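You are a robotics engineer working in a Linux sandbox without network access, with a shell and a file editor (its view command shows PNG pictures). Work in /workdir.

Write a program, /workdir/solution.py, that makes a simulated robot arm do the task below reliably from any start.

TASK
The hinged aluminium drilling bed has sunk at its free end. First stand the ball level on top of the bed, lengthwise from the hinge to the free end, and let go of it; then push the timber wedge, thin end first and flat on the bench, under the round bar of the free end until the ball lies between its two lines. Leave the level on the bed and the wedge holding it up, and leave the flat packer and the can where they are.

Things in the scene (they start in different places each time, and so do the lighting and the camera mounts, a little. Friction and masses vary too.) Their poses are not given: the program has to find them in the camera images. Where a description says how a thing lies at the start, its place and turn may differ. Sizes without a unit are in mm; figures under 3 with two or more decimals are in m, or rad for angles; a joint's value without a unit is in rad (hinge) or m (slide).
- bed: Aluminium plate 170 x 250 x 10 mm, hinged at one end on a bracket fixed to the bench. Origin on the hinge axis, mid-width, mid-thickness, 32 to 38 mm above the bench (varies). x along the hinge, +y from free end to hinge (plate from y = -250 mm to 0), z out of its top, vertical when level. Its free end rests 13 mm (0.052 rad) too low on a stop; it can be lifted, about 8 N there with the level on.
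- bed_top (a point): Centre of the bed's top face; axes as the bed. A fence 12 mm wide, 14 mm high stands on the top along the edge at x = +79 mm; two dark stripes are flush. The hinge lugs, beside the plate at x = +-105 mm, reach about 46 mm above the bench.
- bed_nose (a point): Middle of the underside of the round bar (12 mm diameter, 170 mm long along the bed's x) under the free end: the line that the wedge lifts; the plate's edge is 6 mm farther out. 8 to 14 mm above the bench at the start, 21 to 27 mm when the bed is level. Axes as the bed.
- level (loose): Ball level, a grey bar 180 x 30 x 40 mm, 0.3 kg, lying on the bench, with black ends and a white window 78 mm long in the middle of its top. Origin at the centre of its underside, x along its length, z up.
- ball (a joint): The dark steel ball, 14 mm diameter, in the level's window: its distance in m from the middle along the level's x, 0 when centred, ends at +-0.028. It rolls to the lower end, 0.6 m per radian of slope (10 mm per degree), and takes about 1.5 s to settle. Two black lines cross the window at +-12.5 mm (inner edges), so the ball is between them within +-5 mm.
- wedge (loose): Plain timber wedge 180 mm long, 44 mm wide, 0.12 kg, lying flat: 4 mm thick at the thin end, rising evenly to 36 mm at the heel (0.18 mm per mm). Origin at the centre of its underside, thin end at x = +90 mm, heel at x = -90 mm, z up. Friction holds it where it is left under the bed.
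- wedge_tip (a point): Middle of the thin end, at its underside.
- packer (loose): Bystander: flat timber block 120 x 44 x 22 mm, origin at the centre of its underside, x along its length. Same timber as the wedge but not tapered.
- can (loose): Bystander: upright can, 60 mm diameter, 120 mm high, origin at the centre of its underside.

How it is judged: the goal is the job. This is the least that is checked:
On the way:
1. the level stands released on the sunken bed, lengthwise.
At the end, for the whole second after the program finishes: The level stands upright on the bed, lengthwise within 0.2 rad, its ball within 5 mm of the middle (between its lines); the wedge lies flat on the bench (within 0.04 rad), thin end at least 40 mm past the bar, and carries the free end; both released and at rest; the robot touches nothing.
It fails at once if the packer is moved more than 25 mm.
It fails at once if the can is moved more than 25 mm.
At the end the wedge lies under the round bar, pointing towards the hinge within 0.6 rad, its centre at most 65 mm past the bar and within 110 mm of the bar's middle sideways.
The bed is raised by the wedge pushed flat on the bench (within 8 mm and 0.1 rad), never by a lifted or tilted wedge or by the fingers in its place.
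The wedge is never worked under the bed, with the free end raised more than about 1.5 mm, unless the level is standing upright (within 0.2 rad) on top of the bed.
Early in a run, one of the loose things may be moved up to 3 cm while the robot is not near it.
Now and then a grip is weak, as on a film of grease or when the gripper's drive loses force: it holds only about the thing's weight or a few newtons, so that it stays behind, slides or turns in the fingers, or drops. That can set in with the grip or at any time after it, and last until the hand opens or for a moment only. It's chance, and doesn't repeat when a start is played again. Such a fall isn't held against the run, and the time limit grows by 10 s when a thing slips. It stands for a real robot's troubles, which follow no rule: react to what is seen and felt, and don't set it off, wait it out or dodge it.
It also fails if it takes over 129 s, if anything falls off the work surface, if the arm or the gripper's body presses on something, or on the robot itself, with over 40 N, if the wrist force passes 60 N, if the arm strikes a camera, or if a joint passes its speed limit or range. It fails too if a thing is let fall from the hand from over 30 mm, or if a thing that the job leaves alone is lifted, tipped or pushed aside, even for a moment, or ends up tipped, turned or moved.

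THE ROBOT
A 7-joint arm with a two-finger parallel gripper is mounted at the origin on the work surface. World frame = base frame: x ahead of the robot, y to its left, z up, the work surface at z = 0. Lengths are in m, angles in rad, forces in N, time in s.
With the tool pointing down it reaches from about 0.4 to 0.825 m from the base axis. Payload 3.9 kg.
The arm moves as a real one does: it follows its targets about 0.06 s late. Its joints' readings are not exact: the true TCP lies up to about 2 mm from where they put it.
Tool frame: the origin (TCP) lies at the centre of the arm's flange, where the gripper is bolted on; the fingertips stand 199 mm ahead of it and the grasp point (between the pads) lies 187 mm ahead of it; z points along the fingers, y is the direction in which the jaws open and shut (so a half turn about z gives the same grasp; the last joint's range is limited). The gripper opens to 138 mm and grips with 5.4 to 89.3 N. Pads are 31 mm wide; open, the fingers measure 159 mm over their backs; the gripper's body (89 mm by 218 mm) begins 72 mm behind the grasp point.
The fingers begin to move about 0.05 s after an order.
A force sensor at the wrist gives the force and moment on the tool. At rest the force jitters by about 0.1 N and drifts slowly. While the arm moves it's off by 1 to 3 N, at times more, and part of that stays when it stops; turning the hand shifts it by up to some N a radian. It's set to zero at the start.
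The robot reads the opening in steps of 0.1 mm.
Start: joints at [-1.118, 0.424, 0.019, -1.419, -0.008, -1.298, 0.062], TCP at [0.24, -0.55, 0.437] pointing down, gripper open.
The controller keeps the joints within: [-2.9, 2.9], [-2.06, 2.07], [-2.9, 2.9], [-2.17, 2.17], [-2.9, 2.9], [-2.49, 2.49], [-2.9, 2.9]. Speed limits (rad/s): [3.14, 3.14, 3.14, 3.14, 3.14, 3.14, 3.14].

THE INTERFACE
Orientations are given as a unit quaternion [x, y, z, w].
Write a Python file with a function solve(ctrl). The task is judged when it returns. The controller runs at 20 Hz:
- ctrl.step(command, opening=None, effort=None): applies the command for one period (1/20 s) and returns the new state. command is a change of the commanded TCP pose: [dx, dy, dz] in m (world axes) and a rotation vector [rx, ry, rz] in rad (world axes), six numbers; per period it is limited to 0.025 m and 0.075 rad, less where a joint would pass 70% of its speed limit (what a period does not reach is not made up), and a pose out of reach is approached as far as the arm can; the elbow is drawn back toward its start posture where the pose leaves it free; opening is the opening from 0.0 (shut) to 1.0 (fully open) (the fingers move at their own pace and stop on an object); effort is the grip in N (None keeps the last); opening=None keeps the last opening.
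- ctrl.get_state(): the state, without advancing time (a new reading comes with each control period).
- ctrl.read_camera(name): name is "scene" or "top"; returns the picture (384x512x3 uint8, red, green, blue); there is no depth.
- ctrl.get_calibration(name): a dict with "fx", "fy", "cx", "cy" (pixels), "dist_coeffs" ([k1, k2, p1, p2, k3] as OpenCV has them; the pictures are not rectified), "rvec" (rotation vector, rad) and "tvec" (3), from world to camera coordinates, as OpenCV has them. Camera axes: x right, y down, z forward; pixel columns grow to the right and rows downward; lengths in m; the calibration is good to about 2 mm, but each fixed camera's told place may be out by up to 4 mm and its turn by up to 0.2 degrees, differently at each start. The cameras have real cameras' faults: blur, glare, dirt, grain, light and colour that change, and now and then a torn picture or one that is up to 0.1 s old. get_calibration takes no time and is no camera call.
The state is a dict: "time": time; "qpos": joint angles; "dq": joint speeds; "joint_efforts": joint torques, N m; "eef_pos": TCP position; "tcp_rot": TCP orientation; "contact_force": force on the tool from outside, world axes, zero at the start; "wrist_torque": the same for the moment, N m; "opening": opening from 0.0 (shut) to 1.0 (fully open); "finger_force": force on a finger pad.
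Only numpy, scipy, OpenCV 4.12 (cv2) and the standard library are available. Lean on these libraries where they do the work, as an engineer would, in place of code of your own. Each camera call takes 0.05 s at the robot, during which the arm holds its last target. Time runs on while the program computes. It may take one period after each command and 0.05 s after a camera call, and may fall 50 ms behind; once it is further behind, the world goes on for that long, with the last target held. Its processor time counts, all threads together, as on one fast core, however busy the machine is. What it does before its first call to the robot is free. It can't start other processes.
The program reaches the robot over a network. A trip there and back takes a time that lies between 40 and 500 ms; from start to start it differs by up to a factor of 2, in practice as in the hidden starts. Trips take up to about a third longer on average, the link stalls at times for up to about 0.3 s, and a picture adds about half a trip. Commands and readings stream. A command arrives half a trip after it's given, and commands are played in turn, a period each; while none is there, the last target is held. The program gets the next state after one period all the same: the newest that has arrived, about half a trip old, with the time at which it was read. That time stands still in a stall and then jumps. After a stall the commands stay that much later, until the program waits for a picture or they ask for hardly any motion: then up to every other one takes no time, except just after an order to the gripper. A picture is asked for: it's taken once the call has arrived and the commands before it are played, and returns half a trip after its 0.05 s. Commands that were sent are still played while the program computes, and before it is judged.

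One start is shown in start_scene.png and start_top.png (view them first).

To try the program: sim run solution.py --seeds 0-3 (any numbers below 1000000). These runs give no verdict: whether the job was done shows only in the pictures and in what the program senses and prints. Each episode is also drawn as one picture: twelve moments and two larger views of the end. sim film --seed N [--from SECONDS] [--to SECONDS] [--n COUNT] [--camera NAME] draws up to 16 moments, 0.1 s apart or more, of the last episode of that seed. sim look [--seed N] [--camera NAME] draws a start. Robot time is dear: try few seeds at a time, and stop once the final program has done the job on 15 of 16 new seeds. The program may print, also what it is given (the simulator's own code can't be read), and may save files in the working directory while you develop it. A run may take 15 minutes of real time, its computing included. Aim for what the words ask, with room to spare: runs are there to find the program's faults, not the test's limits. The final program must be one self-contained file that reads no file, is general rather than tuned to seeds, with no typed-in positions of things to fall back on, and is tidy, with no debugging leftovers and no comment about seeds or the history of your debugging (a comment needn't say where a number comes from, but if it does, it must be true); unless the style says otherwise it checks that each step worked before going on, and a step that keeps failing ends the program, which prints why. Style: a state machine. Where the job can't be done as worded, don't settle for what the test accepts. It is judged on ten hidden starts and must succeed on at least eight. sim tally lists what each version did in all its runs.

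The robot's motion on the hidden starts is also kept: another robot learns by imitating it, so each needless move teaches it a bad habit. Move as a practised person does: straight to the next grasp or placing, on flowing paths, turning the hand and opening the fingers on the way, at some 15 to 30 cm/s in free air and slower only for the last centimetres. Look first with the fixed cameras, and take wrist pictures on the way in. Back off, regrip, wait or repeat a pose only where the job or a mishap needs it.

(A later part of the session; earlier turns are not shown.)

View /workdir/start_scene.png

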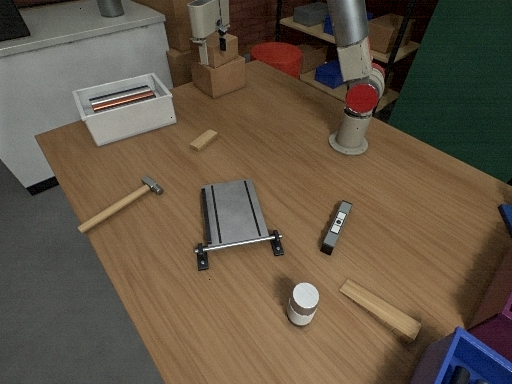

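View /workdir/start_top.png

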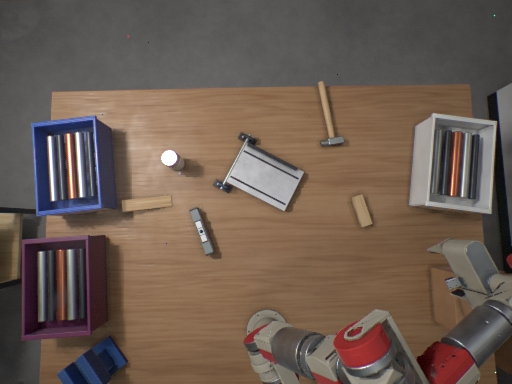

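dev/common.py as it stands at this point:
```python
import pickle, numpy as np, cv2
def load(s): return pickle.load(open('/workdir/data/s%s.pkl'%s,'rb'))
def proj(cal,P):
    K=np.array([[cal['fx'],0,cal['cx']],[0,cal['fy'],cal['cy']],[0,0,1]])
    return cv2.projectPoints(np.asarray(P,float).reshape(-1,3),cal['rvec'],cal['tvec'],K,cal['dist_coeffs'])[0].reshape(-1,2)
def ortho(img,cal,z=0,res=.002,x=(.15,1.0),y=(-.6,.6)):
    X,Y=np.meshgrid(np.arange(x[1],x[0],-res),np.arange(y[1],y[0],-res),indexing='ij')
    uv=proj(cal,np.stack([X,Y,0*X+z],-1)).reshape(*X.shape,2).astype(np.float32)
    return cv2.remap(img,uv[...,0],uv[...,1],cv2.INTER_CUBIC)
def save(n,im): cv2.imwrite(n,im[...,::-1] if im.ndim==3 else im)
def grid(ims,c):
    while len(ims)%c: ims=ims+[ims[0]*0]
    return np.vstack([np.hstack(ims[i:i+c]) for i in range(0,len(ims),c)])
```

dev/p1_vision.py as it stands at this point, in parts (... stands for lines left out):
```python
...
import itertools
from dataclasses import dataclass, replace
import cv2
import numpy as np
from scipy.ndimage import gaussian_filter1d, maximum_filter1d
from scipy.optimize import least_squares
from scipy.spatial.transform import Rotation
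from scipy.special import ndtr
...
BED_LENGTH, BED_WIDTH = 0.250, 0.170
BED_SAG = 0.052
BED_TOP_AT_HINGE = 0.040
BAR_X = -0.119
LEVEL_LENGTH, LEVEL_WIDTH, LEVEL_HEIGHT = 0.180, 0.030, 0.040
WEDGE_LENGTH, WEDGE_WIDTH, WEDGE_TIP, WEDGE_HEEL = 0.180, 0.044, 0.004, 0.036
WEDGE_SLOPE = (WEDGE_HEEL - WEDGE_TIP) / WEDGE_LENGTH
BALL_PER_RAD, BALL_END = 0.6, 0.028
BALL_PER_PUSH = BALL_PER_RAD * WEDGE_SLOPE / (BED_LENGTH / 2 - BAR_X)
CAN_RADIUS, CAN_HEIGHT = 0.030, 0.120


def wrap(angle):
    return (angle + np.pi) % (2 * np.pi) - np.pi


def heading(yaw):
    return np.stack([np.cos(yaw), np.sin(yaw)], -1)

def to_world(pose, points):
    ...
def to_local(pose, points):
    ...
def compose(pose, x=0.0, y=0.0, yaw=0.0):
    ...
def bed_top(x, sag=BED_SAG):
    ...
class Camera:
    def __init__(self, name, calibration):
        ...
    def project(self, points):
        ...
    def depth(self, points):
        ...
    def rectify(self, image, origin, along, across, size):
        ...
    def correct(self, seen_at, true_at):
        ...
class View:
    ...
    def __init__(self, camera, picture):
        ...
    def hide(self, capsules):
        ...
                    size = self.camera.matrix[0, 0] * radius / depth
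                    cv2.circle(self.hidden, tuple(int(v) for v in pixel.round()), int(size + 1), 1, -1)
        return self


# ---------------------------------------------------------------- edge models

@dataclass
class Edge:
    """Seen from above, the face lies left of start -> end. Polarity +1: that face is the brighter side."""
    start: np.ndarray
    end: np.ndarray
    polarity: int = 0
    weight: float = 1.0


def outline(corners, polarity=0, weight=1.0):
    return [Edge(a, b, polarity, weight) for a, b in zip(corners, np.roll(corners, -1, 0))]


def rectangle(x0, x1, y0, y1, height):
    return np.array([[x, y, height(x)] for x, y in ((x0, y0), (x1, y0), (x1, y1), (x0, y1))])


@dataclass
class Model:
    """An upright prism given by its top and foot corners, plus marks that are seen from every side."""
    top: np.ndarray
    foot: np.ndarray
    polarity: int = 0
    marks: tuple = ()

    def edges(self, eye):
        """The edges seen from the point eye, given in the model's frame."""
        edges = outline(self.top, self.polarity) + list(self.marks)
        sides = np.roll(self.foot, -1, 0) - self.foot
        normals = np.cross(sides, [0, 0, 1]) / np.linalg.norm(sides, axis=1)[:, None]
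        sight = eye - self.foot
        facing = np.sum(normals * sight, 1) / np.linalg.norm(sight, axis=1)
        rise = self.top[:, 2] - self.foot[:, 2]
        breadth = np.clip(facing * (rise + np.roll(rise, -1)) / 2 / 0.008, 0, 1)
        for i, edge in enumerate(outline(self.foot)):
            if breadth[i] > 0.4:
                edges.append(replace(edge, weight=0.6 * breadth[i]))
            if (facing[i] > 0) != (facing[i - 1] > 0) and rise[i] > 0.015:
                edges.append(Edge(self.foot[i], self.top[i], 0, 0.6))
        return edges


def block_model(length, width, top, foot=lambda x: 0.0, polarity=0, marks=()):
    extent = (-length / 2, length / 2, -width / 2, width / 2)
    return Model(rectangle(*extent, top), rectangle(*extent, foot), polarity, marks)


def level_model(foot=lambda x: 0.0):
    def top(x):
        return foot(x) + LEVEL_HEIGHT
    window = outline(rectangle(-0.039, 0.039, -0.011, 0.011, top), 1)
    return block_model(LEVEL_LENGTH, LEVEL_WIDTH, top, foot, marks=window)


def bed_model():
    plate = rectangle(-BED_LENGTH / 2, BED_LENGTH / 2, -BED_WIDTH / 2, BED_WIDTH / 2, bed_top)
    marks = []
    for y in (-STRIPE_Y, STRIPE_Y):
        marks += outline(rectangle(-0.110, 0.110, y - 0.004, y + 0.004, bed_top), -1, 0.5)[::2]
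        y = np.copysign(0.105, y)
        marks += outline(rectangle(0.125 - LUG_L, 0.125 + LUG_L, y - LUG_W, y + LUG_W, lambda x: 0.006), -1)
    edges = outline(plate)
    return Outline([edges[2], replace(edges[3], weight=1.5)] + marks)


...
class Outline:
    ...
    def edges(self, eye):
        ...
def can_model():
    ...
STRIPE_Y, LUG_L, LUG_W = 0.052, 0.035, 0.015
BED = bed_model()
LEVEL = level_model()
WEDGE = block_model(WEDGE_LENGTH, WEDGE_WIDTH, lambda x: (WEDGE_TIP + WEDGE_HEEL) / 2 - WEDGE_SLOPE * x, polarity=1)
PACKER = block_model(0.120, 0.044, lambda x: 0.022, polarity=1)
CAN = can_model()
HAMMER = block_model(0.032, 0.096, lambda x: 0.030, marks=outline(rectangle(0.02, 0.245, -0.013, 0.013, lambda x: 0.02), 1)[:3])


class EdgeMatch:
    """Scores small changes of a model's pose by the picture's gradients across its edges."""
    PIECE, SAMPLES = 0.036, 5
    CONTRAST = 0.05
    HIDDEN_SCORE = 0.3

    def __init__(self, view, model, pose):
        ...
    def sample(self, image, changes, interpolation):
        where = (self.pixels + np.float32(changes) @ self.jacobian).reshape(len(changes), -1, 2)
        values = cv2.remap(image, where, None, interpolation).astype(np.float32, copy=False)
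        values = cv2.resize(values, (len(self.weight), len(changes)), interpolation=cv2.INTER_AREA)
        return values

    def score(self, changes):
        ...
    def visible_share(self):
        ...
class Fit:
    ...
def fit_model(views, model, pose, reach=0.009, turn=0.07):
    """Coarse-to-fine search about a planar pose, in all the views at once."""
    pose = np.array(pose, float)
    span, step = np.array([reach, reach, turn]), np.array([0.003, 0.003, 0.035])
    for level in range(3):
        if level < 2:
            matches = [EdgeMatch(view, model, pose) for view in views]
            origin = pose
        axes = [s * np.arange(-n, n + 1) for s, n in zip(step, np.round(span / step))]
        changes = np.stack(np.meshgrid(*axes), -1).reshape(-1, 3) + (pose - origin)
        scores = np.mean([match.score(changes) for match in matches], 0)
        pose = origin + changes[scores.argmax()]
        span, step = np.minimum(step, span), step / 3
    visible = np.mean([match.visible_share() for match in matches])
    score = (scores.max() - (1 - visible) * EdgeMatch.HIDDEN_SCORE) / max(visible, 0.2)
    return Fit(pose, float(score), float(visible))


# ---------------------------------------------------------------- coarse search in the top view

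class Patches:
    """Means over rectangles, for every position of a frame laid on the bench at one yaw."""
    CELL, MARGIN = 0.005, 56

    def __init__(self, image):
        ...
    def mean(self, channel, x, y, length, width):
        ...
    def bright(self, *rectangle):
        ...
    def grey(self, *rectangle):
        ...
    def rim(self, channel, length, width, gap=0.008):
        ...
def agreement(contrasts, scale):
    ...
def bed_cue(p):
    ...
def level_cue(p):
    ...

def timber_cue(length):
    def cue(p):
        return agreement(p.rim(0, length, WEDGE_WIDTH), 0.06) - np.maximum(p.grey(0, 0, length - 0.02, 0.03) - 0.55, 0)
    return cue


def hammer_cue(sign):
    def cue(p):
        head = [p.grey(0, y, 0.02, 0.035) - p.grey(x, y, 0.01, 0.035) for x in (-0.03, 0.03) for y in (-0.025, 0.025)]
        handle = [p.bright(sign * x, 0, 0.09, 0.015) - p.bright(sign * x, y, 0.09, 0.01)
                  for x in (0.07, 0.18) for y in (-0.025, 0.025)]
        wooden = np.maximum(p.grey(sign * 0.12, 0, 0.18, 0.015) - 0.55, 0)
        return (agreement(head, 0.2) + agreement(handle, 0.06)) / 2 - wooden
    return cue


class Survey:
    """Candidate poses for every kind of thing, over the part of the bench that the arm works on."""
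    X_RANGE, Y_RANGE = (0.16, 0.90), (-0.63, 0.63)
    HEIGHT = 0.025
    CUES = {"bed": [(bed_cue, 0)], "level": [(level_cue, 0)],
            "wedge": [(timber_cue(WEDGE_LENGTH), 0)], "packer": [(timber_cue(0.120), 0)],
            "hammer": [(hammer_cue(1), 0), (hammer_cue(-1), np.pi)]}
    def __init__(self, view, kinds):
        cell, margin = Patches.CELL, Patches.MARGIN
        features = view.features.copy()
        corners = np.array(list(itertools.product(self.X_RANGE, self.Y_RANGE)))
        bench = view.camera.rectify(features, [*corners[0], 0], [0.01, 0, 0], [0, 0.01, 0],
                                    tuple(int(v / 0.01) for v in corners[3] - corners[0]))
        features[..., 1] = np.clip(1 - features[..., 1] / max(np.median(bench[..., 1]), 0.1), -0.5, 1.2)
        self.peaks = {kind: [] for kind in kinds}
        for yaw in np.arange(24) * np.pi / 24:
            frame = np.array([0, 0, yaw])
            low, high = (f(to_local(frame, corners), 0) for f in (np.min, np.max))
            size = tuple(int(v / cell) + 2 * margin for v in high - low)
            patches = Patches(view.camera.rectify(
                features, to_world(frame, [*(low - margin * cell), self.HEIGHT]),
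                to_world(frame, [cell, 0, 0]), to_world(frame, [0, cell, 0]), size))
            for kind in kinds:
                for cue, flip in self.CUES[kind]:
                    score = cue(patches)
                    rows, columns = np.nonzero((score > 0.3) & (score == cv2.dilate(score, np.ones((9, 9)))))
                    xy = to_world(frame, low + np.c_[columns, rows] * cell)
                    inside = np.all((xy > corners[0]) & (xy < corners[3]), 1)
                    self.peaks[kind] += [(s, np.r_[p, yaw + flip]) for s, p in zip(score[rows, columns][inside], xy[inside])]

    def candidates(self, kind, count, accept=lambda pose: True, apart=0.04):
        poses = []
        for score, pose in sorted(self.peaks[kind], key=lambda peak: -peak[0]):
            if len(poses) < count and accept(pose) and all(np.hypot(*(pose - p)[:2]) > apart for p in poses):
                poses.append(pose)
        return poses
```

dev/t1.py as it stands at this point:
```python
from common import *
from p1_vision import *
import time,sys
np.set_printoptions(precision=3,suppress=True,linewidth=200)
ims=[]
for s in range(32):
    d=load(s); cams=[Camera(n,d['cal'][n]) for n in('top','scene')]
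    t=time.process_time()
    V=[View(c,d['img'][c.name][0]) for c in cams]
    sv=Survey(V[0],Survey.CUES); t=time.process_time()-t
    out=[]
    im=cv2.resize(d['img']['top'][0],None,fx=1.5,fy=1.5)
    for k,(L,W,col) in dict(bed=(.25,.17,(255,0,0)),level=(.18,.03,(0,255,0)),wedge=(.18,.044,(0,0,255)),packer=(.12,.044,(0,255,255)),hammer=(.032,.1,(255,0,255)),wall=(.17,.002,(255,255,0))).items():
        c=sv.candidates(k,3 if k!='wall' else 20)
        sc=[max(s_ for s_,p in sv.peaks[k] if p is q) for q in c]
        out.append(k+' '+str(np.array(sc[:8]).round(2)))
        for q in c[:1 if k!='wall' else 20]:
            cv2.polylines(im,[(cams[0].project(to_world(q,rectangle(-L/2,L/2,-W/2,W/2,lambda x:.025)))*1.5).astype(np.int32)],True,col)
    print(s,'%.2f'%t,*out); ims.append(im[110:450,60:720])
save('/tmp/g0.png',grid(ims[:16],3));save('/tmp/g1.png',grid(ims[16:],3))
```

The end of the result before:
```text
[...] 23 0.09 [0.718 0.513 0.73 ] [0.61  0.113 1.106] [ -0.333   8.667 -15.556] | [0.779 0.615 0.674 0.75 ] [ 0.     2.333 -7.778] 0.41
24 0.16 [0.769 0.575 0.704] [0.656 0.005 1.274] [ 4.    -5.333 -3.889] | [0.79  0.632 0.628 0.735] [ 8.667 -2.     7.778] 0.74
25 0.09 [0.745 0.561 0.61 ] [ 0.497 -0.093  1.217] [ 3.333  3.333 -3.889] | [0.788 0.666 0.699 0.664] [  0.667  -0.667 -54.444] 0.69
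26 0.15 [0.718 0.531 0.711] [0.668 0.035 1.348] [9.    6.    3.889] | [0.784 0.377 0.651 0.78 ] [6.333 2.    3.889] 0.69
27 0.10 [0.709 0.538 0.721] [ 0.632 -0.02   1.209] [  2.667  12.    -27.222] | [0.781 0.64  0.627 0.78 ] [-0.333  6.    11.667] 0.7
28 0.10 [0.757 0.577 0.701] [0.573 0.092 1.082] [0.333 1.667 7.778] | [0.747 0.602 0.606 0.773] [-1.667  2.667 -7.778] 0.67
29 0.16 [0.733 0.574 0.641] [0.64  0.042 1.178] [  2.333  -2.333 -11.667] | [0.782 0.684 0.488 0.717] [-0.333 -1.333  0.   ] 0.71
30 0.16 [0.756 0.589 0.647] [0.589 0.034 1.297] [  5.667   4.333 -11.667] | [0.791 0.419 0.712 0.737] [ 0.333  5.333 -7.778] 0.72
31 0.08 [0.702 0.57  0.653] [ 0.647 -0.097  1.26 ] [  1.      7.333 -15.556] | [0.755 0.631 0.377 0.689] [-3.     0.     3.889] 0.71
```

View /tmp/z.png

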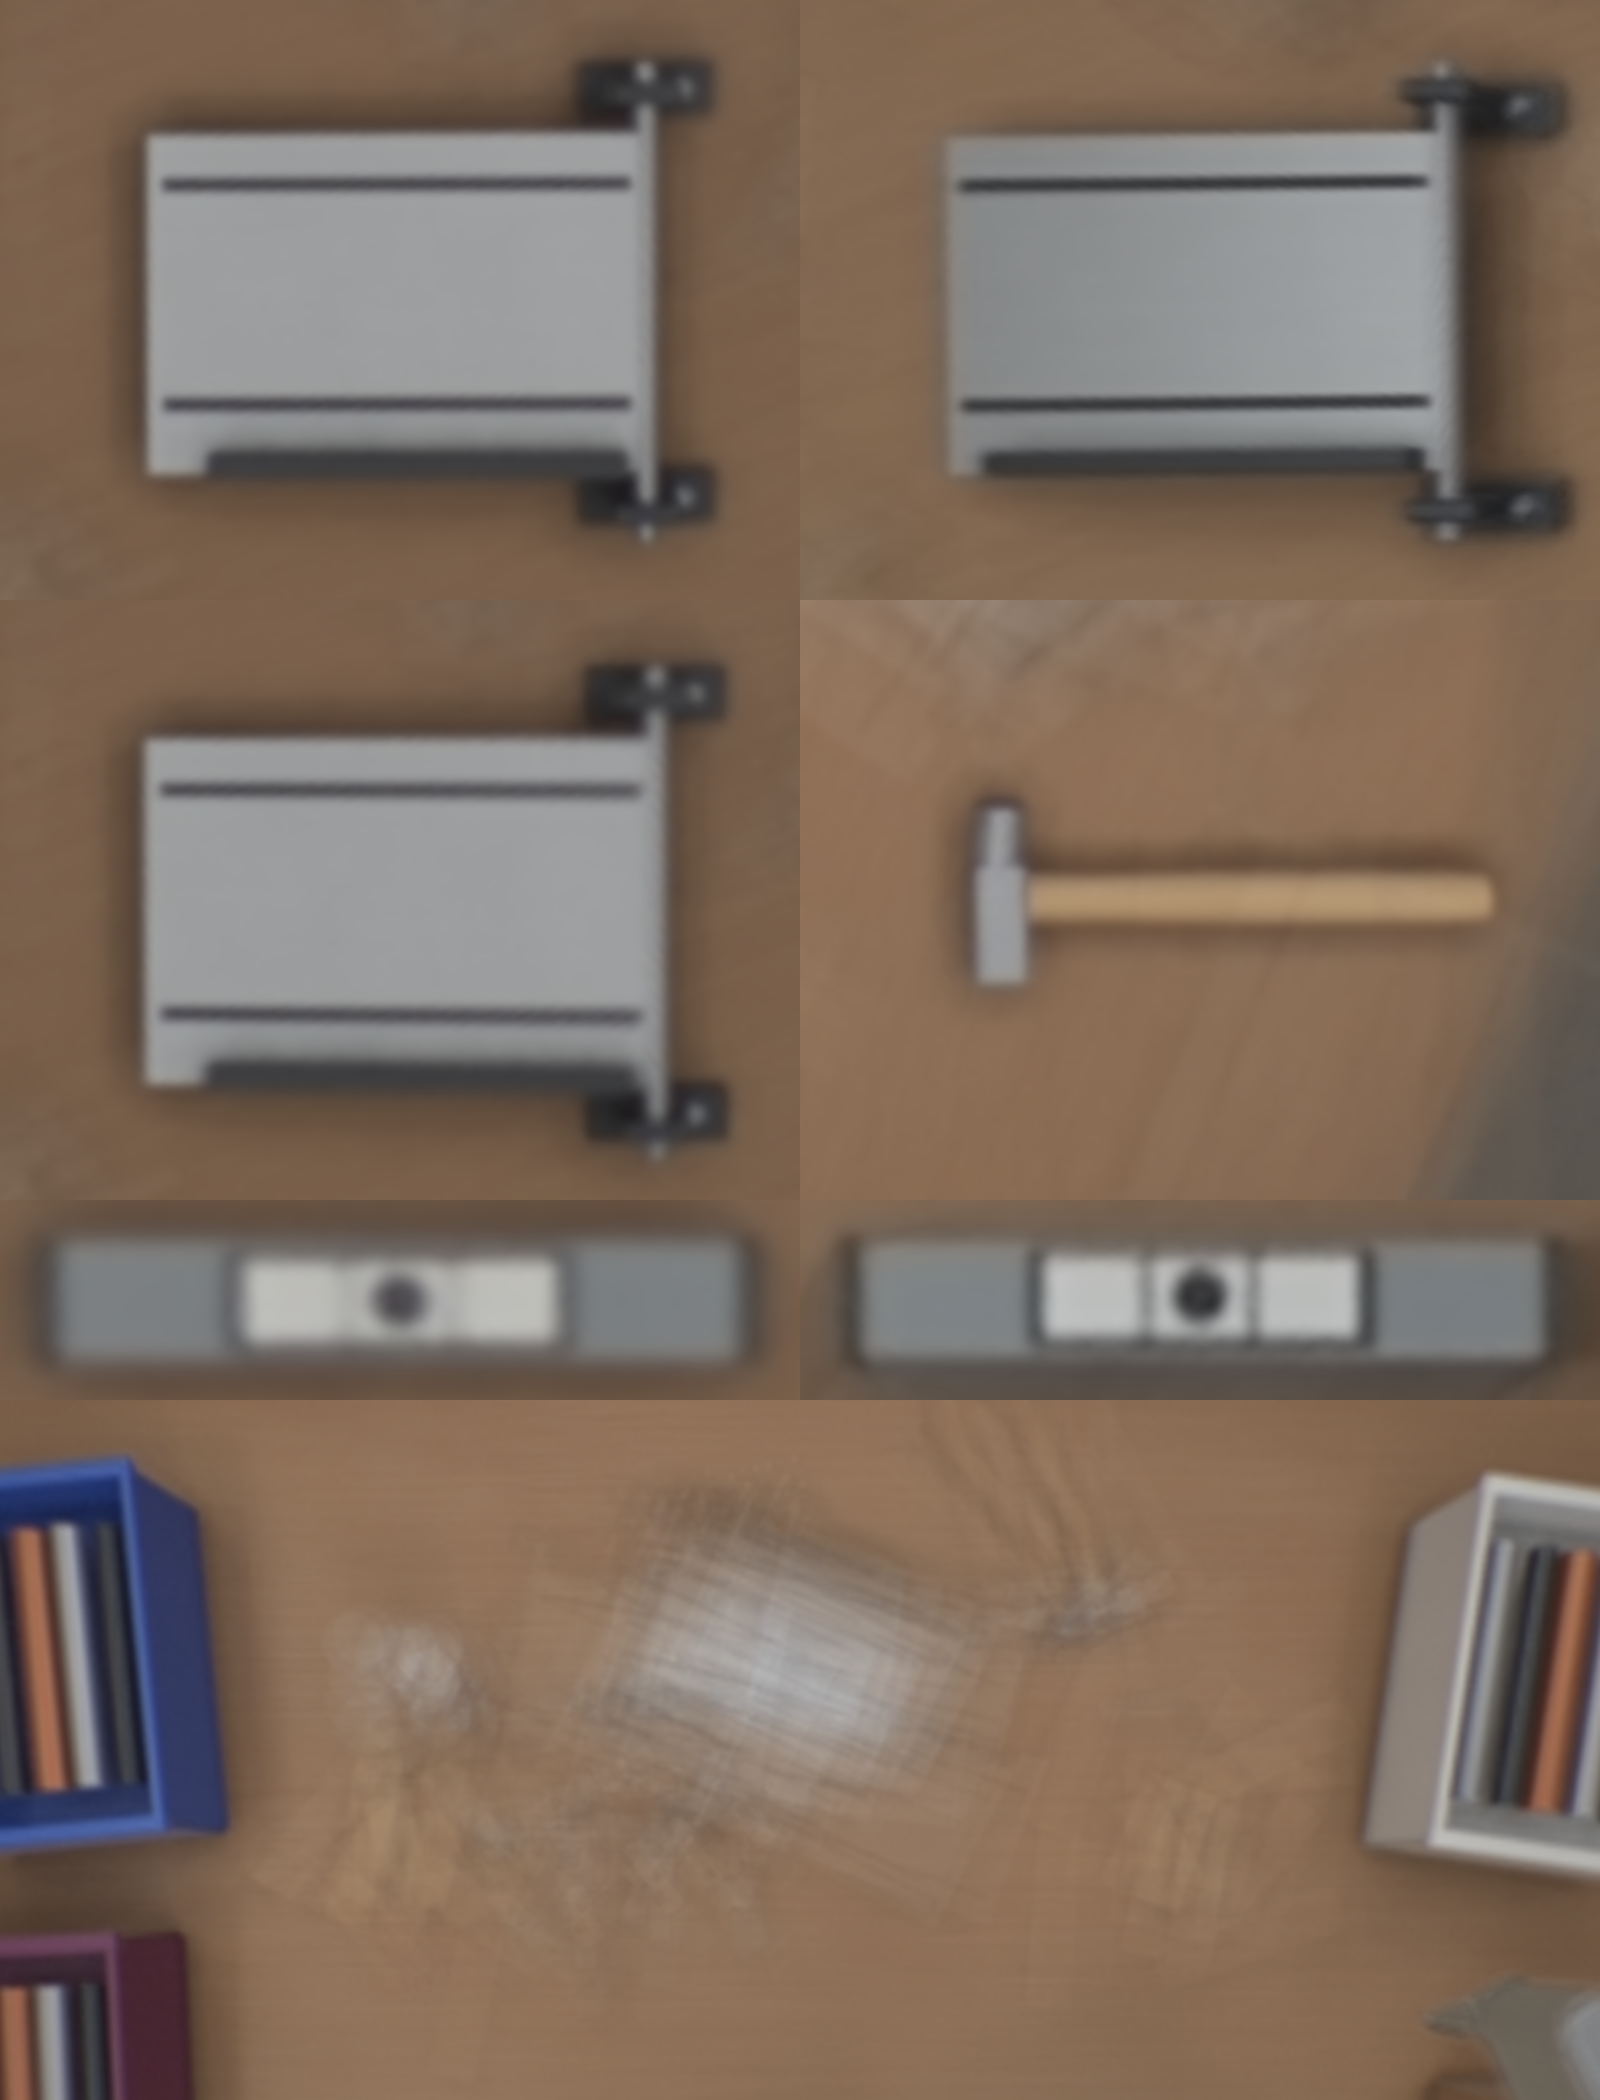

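```bash
cd /workdir/dev; python3 - <<'E'
s=open('p1_vision.py').read()
a=s.index('def level_model'); b=s.index('class EdgeMatch')
s=s[:a]+'''@dataclass
class Outline:
    """A model whose edges do not depend on the viewpoint."""
    fixed: list

    def edges(self, eye):
        return self.fixed


def level_model(foot=lambda x: 0.0):
    def top(x):
        return foot(x) + LEVEL_HEIGHT
    return block_model(LEVEL_LENGTH - 0.004, LEVEL_WIDTH, top, foot,
                       marks=outline(rectangle(-0.039, 0.039, -0.0105, 0.0105, top), 1))


def bed_model():
    """The free end, the side without the fence, the stripes and the feet of the hinge lugs."""
    plate = outline(rectangle(-BED_LENGTH / 2, BED_LENGTH / 2, -BED_WIDTH / 2, BED_WIDTH / 2, bed_top))
    edges = [plate[2], replace(plate[3], weight=1.5)]
    for side in (-1, 1):
        edges += outline(rectangle(-0.115, 0.115, side * 0.055 - 0.004, side * 0.055 + 0.004, bed_top), -1, 0.5)[::2]
        edges += outline(rectangle(0.090, 0.160, side * 0.105 - 0.014, side * 0.105 + 0.014, lambda x: 0.006), -1)
    return Outline(edges)


def can_model():
    ring = 1.03 * CAN_RADIUS * heading(np.arange(10) * np.pi / 5)
    return Model(np.c_[ring, np.full(10, CAN_HEIGHT)], np.c_[ring, np.zeros(10)])


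MODELS = {
    "bed": bed_model(),
    "level": level_model(),
    "wedge": block_model(WEDGE_LENGTH, WEDGE_WIDTH, lambda x: (WEDGE_TIP + WEDGE_HEEL) / 2 - WEDGE_SLOPE * x, polarity=1),
    "packer": block_model(PACKER_LENGTH, WEDGE_WIDTH, lambda x: PACKER_HEIGHT, polarity=1),
    "can": can_model(),
    "hammer": block_model(0.026, 0.092, lambda x: 0.027,
                          marks=outline(rectangle(0.02, 0.245, -0.012, 0.012, lambda x: 0.02), 1)[:3]),
}


'''+s[b:]
s=s.replace("CAN_RADIUS, CAN_HEIGHT = 0.030, 0.120\n","PACKER_LENGTH, PACKER_HEIGHT = 0.120, 0.022\nCAN_RADIUS, CAN_HEIGHT = 0.030, 0.120\n")
s=s.replace('''        values = cv2.resize(values, (len(self.weight), len(changes)), interpolation=cv2.INTER_AREA)
        return values
''','''        return cv2.resize(values, (len(self.weight), len(changes)), interpolation=cv2.INTER_AREA)
''')
s=s.replace('''# ---------------------------------------------------------------- coarse''','''BALL_HEIGHT = 0.0


def read_ball(view, pose, foot):
    """The ball's place along the level at this pose, and its standard error; None if it cannot be read.

    A blurred drawing of the window is fitted to the picture, so the cameras' calibration drops out.
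    """
    camera = view.camera
    spots = [[x, y, foot(x) + LEVEL_HEIGHT + z] for x, y, z in ((0, 0, 0), (0.01, 0, 0), (0, 0.01, 0), (0, 0, BALL_HEIGHT))]
    spots = to_world(pose, spots)
    centre, along, across, ball_centre = camera.project(spots)
    axes = np.column_stack([along - centre, across - centre]) / 0.01
    inverse = np.linalg.inv(axes)
    pixels = np.stack(np.meshgrid(*[np.arange(-36, 37)] * 2), -1).reshape(-1, 2) + centre.round().astype(int)
    nearness = (camera.depth(spots[0]) - camera.depth(spots[1])) / 0.01 / camera.depth(spots[0])
    flat = (pixels - centre) @ inverse.T
    flat /= 1 + nearness * flat[:, :1]
    keep = (np.abs(flat) < [0.058, 0.012]).all(1) & (pixels >= 0).all(1) & (pixels < view.grey.shape[::-1]).all(1)
    columns, rows = pixels[keep].T
    if keep.sum() < 50 or view.hidden[rows, columns].mean() > 0.05:
        return None
    flat, grey = flat[keep], view.grey[rows, columns].astype(float)
    radius = 0.007 * camera.matrix[0, 0] / camera.depth(spots[0])
    lift = inverse @ (ball_centre - centre)

    def drawing(params):
        ball, shift, blur = params[0], params[1:3], params[3]
        x, y = (flat - shift / 1000).T
        blur_x, blur_y = blur * np.linalg.norm(inverse, axis=1)

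        def band(v, half, spread):
            return ndtr((half - v) / spread) - ndtr((-half - v) / spread)
        window = band(y, 0.0105, blur_y)
        distance = np.linalg.norm((np.c_[x - ball / 1000, y] - lift) @ axes.T, axis=1)
        disc = ndtr((radius - distance) / blur)
        layers = np.c_[disc, band(x, 0.039, blur_x) * window, band(x, 0.043, blur_x) * band(y, 0.013, blur_y),
                       band(np.abs(x) - 0.0135, 0.001, blur_x) * window * (1 - disc), np.ones_like(x), x]
        shades = np.linalg.lstsq(layers, grey, rcond=None)[0]
        return layers @ shades - grey, shades

    def misfit(params):
        residual, shades = drawing(params)
        return np.sum(residual ** 2) if shades[0] < 0 < shades[1] else np.inf
    start = min((np.array([ball, shift, 0, 0.7]) for ball in range(-28, 29, 7) for shift in (-4, 0, 4)), key=misfit)
    fit = least_squares(lambda params: drawing(params)[0], start, bounds=([-33, -9, -6, 0.3], [33, 9, 6, 2]),
                        x_scale=[1, 1, 1, 0.2], xtol=1e-3, ftol=1e-4)
    residual, shades = drawing(fit.x)
    if np.std(residual) > 0.55 * np.std(grey) or not shades[0] < -0.3 * shades[1] < 0:
        return None
    error = np.std(residual) * np.sqrt(np.linalg.pinv(fit.jac.T @ fit.jac)[0, 0])
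    return fit.x[0] / 1000, float(np.hypot(2 * error, 0.4)) / 1000


# ---------------------------------------------------------------- coarse''')
s=s.replace("coarse search in the top view","coarse search over the bench")
s=s.replace('''def hammer_cue''','''def can_cue(p):
    return agreement(p.rim(1, 0.08, 0.05, 0.012), 0.3)


def hammer_cue''')
s=s.replace('''"packer": [(timber_cue(0.120), 0)],''','''"packer": [(timber_cue(PACKER_LENGTH), 0)],
            "can": [(can_cue, 0)],''').replace('''            "can": [(can_cue, 0)],
            "hammer"''','''            "can": [(can_cue, 0)], "hammer"''')
s=s.replace("CELL, MARGIN = 0.005, 56","CELL, MARGIN = 0.005, 40")
s=s.replace("X_RANGE, Y_RANGE = (0.16, 0.90), (-0.63, 0.63)","X_RANGE, Y_RANGE = (0.20, 0.85), (-FREE_HALF_WIDTH, FREE_HALF_WIDTH)")
s=s.replace("CAN_RADIUS, CAN_HEIGHT = 0.030, 0.120\n","""CAN_RADIUS, CAN_HEIGHT = 0.030, 0.120
# Limits of the work area: the sides of the bench are for storage, up to this height.
FREE_HALF_WIDTH, STORAGE_HEIGHT = 0.57, 0.13
""")
s=s.replace("np.arange(24) * np.pi / 24","np.arange(20) * np.pi / 20")
s=s.replace('''        self.peaks = {kind''','''        self.eye = view.camera.position
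        self.peaks = {kind''')
a=s.index('    def candidates')
s=s[:a]+'''    def candidates(self, kind, count, height=HEIGHT, accept=lambda pose: True):
        """The best poses that lie apart, for a thing whose visible part is at the given height."""
        poses = []
        for _, pose in sorted(self.peaks[kind], key=lambda peak: -peak[0]):
            share = (height - self.HEIGHT) / (self.eye[2] - self.HEIGHT)
            pose = np.r_[pose[:2] + share * (self.eye[:2] - pose[:2]), pose[2]]
            if all(np.hypot(*(pose - p)[:2]) > 0.025 for p in poses) and accept(pose):
                poses.append(pose)
            if len(poses) == count:
                break
        return poses


# ---------------------------------------------------------------- what is where

@dataclass
class Box:
    """An upright obstacle with a rectangular footprint, rounded off by a radius."""
    pose: np.ndarray
    length: float
    width: float
    height: float
    radius: float = 0.0

    def sideways(self, points):
        outside = np.abs(to_local(self.pose, points[..., :2])) - [self.length / 2, self.width / 2]
        x, y = outside[..., 0], outside[..., 1]
        return np.hypot(np.maximum(x, 0), np.maximum(y, 0)) + np.minimum(np.maximum(x, y), 0) - self.radius

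    def distance(self, points):
        sideways, above = self.sideways(points), points[..., 2] - self.height
        return np.hypot(np.maximum(sideways, 0), np.maximum(above, 0)) + np.minimum(np.maximum(sideways, above), 0)


# Boxes of each thing in its own frame: centre x, centre y, length, width, height[, radius].
SHAPES = {
    "bed": [(0.003, 0, BED_LENGTH + 0.006, BED_WIDTH, 0.044), (0.010, -0.079, 0.215, 0.012, 0.057),
            (0.125, 0, 0.036, 0.24, 0.050), (0.125, 0.105, 0.07, 0.03, 0.012), (0.125, -0.105, 0.07, 0.03, 0.012)],
    "level": [(0, 0, LEVEL_LENGTH, LEVEL_WIDTH, LEVEL_HEIGHT + 0.007)],
    "wedge": [(-0.045, 0, 0.09, WEDGE_WIDTH, WEDGE_HEEL), (0.045, 0, 0.09, WEDGE_WIDTH, 0.020)],
    "packer": [(0, 0, PACKER_LENGTH, WEDGE_WIDTH, PACKER_HEIGHT)],
    "can": [(0, 0, 0, 0, CAN_HEIGHT, CAN_RADIUS)],
    "hammer": [(0, 0, 0.028, 0.096, 0.030), (0.125, 0, 0.245, 0.026, 0.028)],
}


class NotFound(Exception):
    pass


class World:
    """The planar poses of the things, as the cameras last saw them."""
    GOOD_SCORE = 0.47

    def __init__(self):
        self.poses = {}
        self.aligned = False

    def boxes(self, *kinds):
        boxes = []
        for kind in kinds:
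            for x, y, *size in SHAPES[kind] if kind in self.poses else []:
                boxes.append(Box(compose(self.poses[kind], x, y), *size))
                if kind == "level" and self.on_bed(self.poses[kind]):
                    boxes[-1].height += BED_TOP_AT_HINGE
        return boxes

    def obstacles(self, *but):
        sides = [Box(np.array([0.5, side * (FREE_HALF_WIDTH + 0.2), 0]), 2, 0.4, STORAGE_HEIGHT) for side in (-1, 1)]
        return self.boxes(*(kind for kind in SHAPES if kind not in but)) + sides

    def on_bed(self, pose):
        return bool(np.all(np.abs(to_local(self.poses["bed"], pose[:2])) < [BED_LENGTH / 2, BED_WIDTH / 2]))

    def level_foot(self, pose, sag=BED_SAG):
        """Height of the level's underside along its length."""
        if not self.on_bed(pose):
            return lambda x: 0.0
        return lambda x: bed_top(to_local(self.poses["bed"], to_world(pose, [x, 0]))[0], sag)

    def fit(self, views, kind, pose, reach=0.012, turn=0.1, sag=BED_SAG):
        model = level_model(self.level_foot(pose, sag)) if kind == "level" else MODELS[kind]
        return fit_model(views, model, pose, reach, 0 if kind == "can" else turn)

    def best(self, views, kind, poses):
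        fit = max((self.fit(views, kind, pose) for pose in poses), key=lambda f: f.score, default=None)
        if fit is None or fit.score < self.GOOD_SCORE:
            raise NotFound(f"the {kind} is not to be seen")
        return fit.pose

    def clear_of(self, *kinds):
        boxes = self.boxes(*kinds)
        return lambda pose: all(box.sideways(pose[:2]) > 0.012 for box in boxes)

    def align(self, top, scene):
        """Bring the cameras to agree on the bed and the level, sharing their difference between them."""
        on_top = np.array([self.poses[kind][:2] for kind in ("bed", "level")])
        fits = [self.fit([scene], kind, self.poses[kind], 0.018, 0.035) for kind in ("bed", "level")]
        weights = [max(fit.score - 0.45, 0.01) for fit in fits]
        place = np.r_[np.average(on_top, 0, weights), 0.035]
        difference = np.r_[np.average([fit.pose[:2] for fit in fits] - on_top, 0, weights), 0]
        top.camera.correct(place, place + 0.4 * difference)
        scene.camera.correct(place + difference, place + 0.4 * difference)
        for kind in ("bed", "level"):
            self.poses[kind] = self.fit([top, scene], kind, self.poses[kind] + 0.4 * difference, 0.003, 0.035).pose
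        self.aligned = True

    def survey(self, views):
        """Search the whole bench for everything. The bed is fixed, so it is looked for only once."""
        top, scene = views
        search = Survey(top, Survey.CUES)
        if not self.aligned:
            self.poses["bed"] = self.best([top], "bed", [compose(pose, yaw=yaw) for yaw in (0, np.pi)
                                                         for pose in search.candidates("bed", 1, 0.033)])
        levels = search.candidates("level", 3, LEVEL_HEIGHT, self.clear_of("bed"))
        if self.aligned:
            levels += search.candidates("level", 3, LEVEL_HEIGHT + bed_top(0), self.on_bed)
        self.poses["level"] = self.best(views if self.aligned else [top], "level", levels)
        if not self.aligned:
            self.align(top, scene)
        self.poses["can"] = self.best(views, "can", search.candidates("can", 3, 0.06, self.clear_of("bed", "level")))
        try:
            self.poses["hammer"] = self.best(
                views, "hammer", search.candidates("hammer", 2, accept=self.clear_of("bed", "level", "can")))
        except NotFound:
            pass  # Not part of the job: only an obstacle if it is there.
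        self.find_timber(views, search)

    def find_timber(self, views, search):
        """Tell the wedge from the packer, and its thin end from its heel."""
        free = self.clear_of("bed", "level", "can", "hammer")
        wedges, packers = [], []
        for view in views:
            search = search or Survey(view, ("wedge", "packer"))
            wedges += [self.fit(views, "wedge", compose(pose, yaw=yaw))
                       for pose in search.candidates("wedge", 3, 0.02, free) for yaw in (0, np.pi)]
            packers += [self.fit(views, "packer", pose) for pose in search.candidates("packer", 3, 0.02, free)]
            pairs = [(w, p) for w in wedges for p in packers if np.hypot(*(w.pose - p.pose)[:2]) > 0.06]
            wedge, packer = max(pairs, key=lambda pair: pair[0].score + pair[1].score, default=(None, None))
            self.dbg = wedges, packers, wedge, packer, view.camera.name
            if pairs and min(wedge.score, packer.score) > self.GOOD_SCORE:
                self.poses.update(wedge=wedge.pose, packer=packer.pose)
                return
            search = None
        raise NotFound("the wedge and the packer are not both to be seen")
'''
open('p1_vision.py','w').write(s)
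E
cat > t3.py <<'E'
from common import *
import p1_vision as M
from p1_vision import *
import time,sys
np.set_printoptions(precision=3,suppress=True,linewidth=220)
def draw(W,cam,img,k=2):
    im=cv2.resize(img,None,fx=k,fy=k,interpolation=cv2.INTER_CUBIC)
    for kind,p in W.poses.items():
        for e in MODELS[kind].edges(to_local(p,cam.position)):
            q=((cam.project(to_world(p,[e.start,e.end]))+.5)*k-.5)*16
            cv2.line(im,tuple(q[0].astype(int)),tuple(q[1].astype(int)),(255,0,0) if kind=='wedge' else (0,200,0),1,cv2.LINE_AA,4)
    return im
ims=[];B=[];Ws={}
World.GOOD_SCORE=.4
for s in range(32):
    d=load(s); cams=[Camera(n,d['cal'][n]) for n in('top','scene')]
    t=time.process_time()
    V=[View(c,d['img'][c.name][0]) for c in cams]
    W=World()
    try: W.survey(V)
    except NotFound as e: print(e)
    t=time.process_time()-t
    ws,ps,w,p,nm=W.dbg
    flip=max([f.score for f in ws if np.hypot(*(f.pose-w.pose)[:2])<.05 and abs(wrap(f.pose[2]-w.pose[2]))>2]+[0])
    oth=max([f.score for f in ws if np.hypot(*(f.pose-w.pose)[:2])>.1]+[0])
    bs=[read_ball(v,W.poses['level'],lambda x:0.) for v in V]
    for c,b in zip(cams,bs):
        e=to_local(W.poses['level'],c.position)-[0,0,.04]
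        if b: B.append((c.name=='top',e[0]/e[2],*b))
    print(s,'%.2f'%t,nm,'w %.2f flip %.2f oth %.2f p %.2f'%(w.score,flip,oth,p.score),{k:round(W.fit(V,k,q,.003,.035).score,2) for k,q in W.poses.items() if k in('can','hammer','level')},w.pose,[np.array(b)*1e3 if b else None for b in bs])
    ims.append(draw(W,cams[1],d['img']['scene'][0],1.5)[130:540,90:690]); Ws[s]=W.poses
pickle.dump(Ws,open('../data/poses.pkl','wb'))
B=np.array(B)
for k in (0,1):
    b=B[B[:,0]==k]; f=np.polyfit(b[:,1],b[:,2],1); print(k,f*1e3,np.std(b[:,2]-np.polyval(f,b[:,1]))*1e3)
save('/tmp/g0.png',grid(ims[:16],4));save('/tmp/g1.png',grid(ims[16:],4))
E
python3 t3.py
```

View /tmp/g0.png

```text
0 1.13 top w 0.75 flip 0.65 oth 0.45 p 0.68 {'level': 0.72, 'can': 0.69, 'hammer': 0.74} [0.522 0.333 0.25 ] [array([-0.287,  0.509]), array([0.518, 0.675])]
1 0.78 top w 0.79 flip 0.64 oth 0.52 p 0.72 {'level': 0.76, 'can': 0.67, 'hammer': 0.75} [ 0.424 -0.354  1.355] [array([-0.089,  0.502]), array([-0.618,  0.613])]
2 0.74 top w 0.78 flip 0.64 oth 0.56 p 0.75 {'level': 0.76, 'can': 0.74, 'hammer': 0.74} [0.48  0.356 6.169] [array([-0.384,  0.51 ]), array([-0.373,  0.483])]
3 0.60 top w 0.81 flip 0.57 oth 0.48 p 0.69 {'level': 0.76, 'can': 0.71, 'hammer': 0.74} [0.488 0.467 5.721] [array([-0.514,  0.488]), array([-0.182,  0.618])]
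4 0.78 top w 0.75 flip 0.58 oth 0.49 p 0.71 {'level': 0.74, 'can': 0.72, 'hammer': 0.73} [ 0.387 -0.251 -0.121] [array([0.539, 0.484]), array([-0.605,  0.487])]
5 1.03 top w 0.78 flip 0.69 oth 0.32 p 0.75 {'level': 0.76, 'can': 0.7, 'hammer': 0.74} [ 0.464 -0.378  0.876] [array([-0.413,  0.49 ]), array([-0.269,  0.537])]
6 1.45 top w 0.80 flip 0.60 oth 0.58 p 0.67 {'level': 0.76, 'can': 0.68, 'hammer': 0.74} [ 0.54  -0.452  2.065] [array([-0.321,  0.486]), array([-0.34 ,  0.579])]
7 1.27 top w 0.71 flip 0.52 oth 0.36 p 0.76 {'level': 0.77, 'can': 0.72, 'hammer': 0.72} [ 0.36  -0.44   1.932] [array([-0.626,  0.506]), array([-0.516,  0.589])]
8 1.28 top w 0.74 flip 0.60 oth 0.57 p 0.76 {'level': 0.77, 'can': 0.76, 'hammer': 0.75} [ 0.432 -0.445  5.529] [array([0.41 , 0.616]), array([0.188, 0.562])]
9 1.12 top w 0.42 flip 0.42 oth 0.45 p 0.62 {'level': 0.72, 'can': 0.67, 'hammer': 0.72} [0.432 0.556 1.241] [array([-0.448,  0.655]), array([0.158, 0.553])]
10 1.14 top w 0.74 flip 0.60 oth 0.53 p 0.74 {'level': 0.76, 'can': 0.69, 'hammer': 0.76} [ 0.453  0.387 -0.004] [array([0.114, 0.514]), array([-0.06 ,  0.464])]
11 0.83 top w 0.75 flip 0.65 oth 0.32 p 0.73 {'level': 0.72, 'can': 0.67, 'hammer': 0.71} [0.523 0.347 3.979] [array([0.203, 0.57 ]), array([-0.097,  0.666])]
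12 0.83 top w 0.68 flip 0.55 oth 0.32 p 0.64 {'level': 0.73, 'can': 0.73, 'hammer': 0.63} [0.455 0.427 6.142] [array([0.131, 0.471]), array([-0.079,  0.466])]
13 0.85 top w 0.73 flip 0.62 oth 0.46 p 0.62 {'level': 0.75, 'can': 0.69, 'hammer': 0.71} [0.477 0.385 0.977] [array([-0.339,  0.511]), array([-1.009,  0.549])]
14 1.10 top w 0.76 flip 0.57 oth 0.00 p 0.75 {'level': 0.77, 'can': 0.75, 'hammer': 0.73} [0.408 0.332 1.697] [array([0.337, 0.488]), array([0.087, 0.459])]
15 1.37 top w 0.74 flip 0.55 oth 0.31 p 0.72 {'level': 0.78, 'can': 0.73, 'hammer': 0.67} [0.488 0.464 5.36 ] [array([0.354, 0.473]), array([0.116, 0.525])]
16 1.34 top w 0.76 flip 0.56 oth 0.39 p 0.67 {'level': 0.72, 'can': 0.7, 'hammer': 0.67} [0.479 0.433 2.824] [array([0.31 , 0.483]), array([0.302, 0.446])]
17 1.30 top w 0.75 flip 0.66 oth 0.32 p 0.67 {'level': 0.75, 'can': 0.72, 'hammer': 0.74} [0.394 0.434 0.694] [array([0.006, 0.569]), array([-0.773,  0.589])]
18 1.26 top w 0.68 flip 0.55 oth 0.50 p 0.68 {'level': 0.73, 'can': 0.7, 'hammer': 0.7} [ 0.463 -0.363  5.986] [array([0.547, 0.748]), array([-0.037,  0.539])]
19 0.89 top w 0.73 flip 0.53 oth 0.53 p 0.74 {'level': 0.77, 'can': 0.72, 'hammer': 0.73} [ 0.553 -0.266  5.856] [array([0.07, 0.49]), array([0.077, 0.525])]
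20 1.02 top w 0.68 flip 0.54 oth 0.57 p 0.78 {'level': 0.75, 'can': 0.74, 'hammer': 0.72} [ 0.441 -0.473  2.905] [array([0.286, 0.504]), array([-0.216,  0.521])]
21 0.96 top w 0.70 flip 0.54 oth 0.40 p 0.54 {'level': 0.72, 'can': 0.67, 'hammer': 0.64} [0.317 0.322 6.111] [array([-0.314,  0.498]), array([-0.467,  0.545])]
22 1.11 top w 0.76 flip 0.58 oth 0.51 p 0.72 {'level': 0.75, 'can': 0.73, 'hammer': 0.76} [0.481 0.423 2.961] [array([-0.606,  0.631]), array([-0.497,  0.647])]
23 1.13 top w 0.72 flip 0.53 oth 0.37 p 0.69 {'level': 0.76, 'can': 0.72, 'hammer': 0.71} [ 0.524 -0.398  2.721] [array([0.074, 0.486]), array([0.01 , 0.516])]
24 1.20 top w 0.77 flip 0.59 oth 0.43 p 0.76 {'level': 0.76, 'can': 0.75, 'hammer': 0.73} [ 0.527 -0.445  1.67 ] [array([-0.125,  0.507]), array([0.136, 0.501])]
25 1.01 top w 0.75 flip 0.57 oth 0.54 p 0.74 {'level': 0.73, 'can': 0.73, 'hammer': 0.68} [0.408 0.458 4.206] [array([0.223, 0.486]), array([0.142, 0.465])]
26 1.18 top w 0.76 flip 0.56 oth 0.50 p 0.74 {'level': 0.79, 'can': 0.73, 'hammer': 0.74} [0.457 0.422 2.207] [array([0.009, 0.487]), array([0.348, 0.609])]
27 0.94 top w 0.68 flip 0.60 oth 0.42 p 0.79 {'level': 0.79, 'can': 0.74, 'hammer': 0.74} [ 0.555 -0.447  3.898] [array([-0.314,  0.486]), array([-0.301,  0.721])]
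28 0.84 top w 0.72 flip 0.58 oth 0.52 p 0.74 {'level': 0.76, 'can': 0.74, 'hammer': 0.73} [0.498 0.421 3.114] [array([-0.117,  0.501]), array([-0.303,  0.53 ])]
29 1.13 top w 0.62 flip 0.50 oth 0.54 p 0.74 {'level': 0.75, 'can': 0.7, 'hammer': 0.68} [ 0.553 -0.28   2.882] [array([-0.499,  0.492]), array([-0.868,  0.624])]
30 0.95 top w 0.75 flip 0.59 oth 0.54 p 0.72 {'level': 0.76, 'can': 0.76, 'hammer': 0.72} [0.391 0.322 4.037] [array([0.176, 0.498]), array([-1.248,  0.611])]
31 1.07 top w 0.76 flip 0.67 oth 0.43 p 0.76 {'level': 0.72, 'can': 0.73, 'hammer': 0.73} [0.452 0.314 3.636] [array([0.357, 0.5  ]), array([-0.135,  0.61 ])]
0 [-0.427 -0.079] 0.3362098039667423
1 [-2.803 -0.25 ] 0.2860723340190757
```

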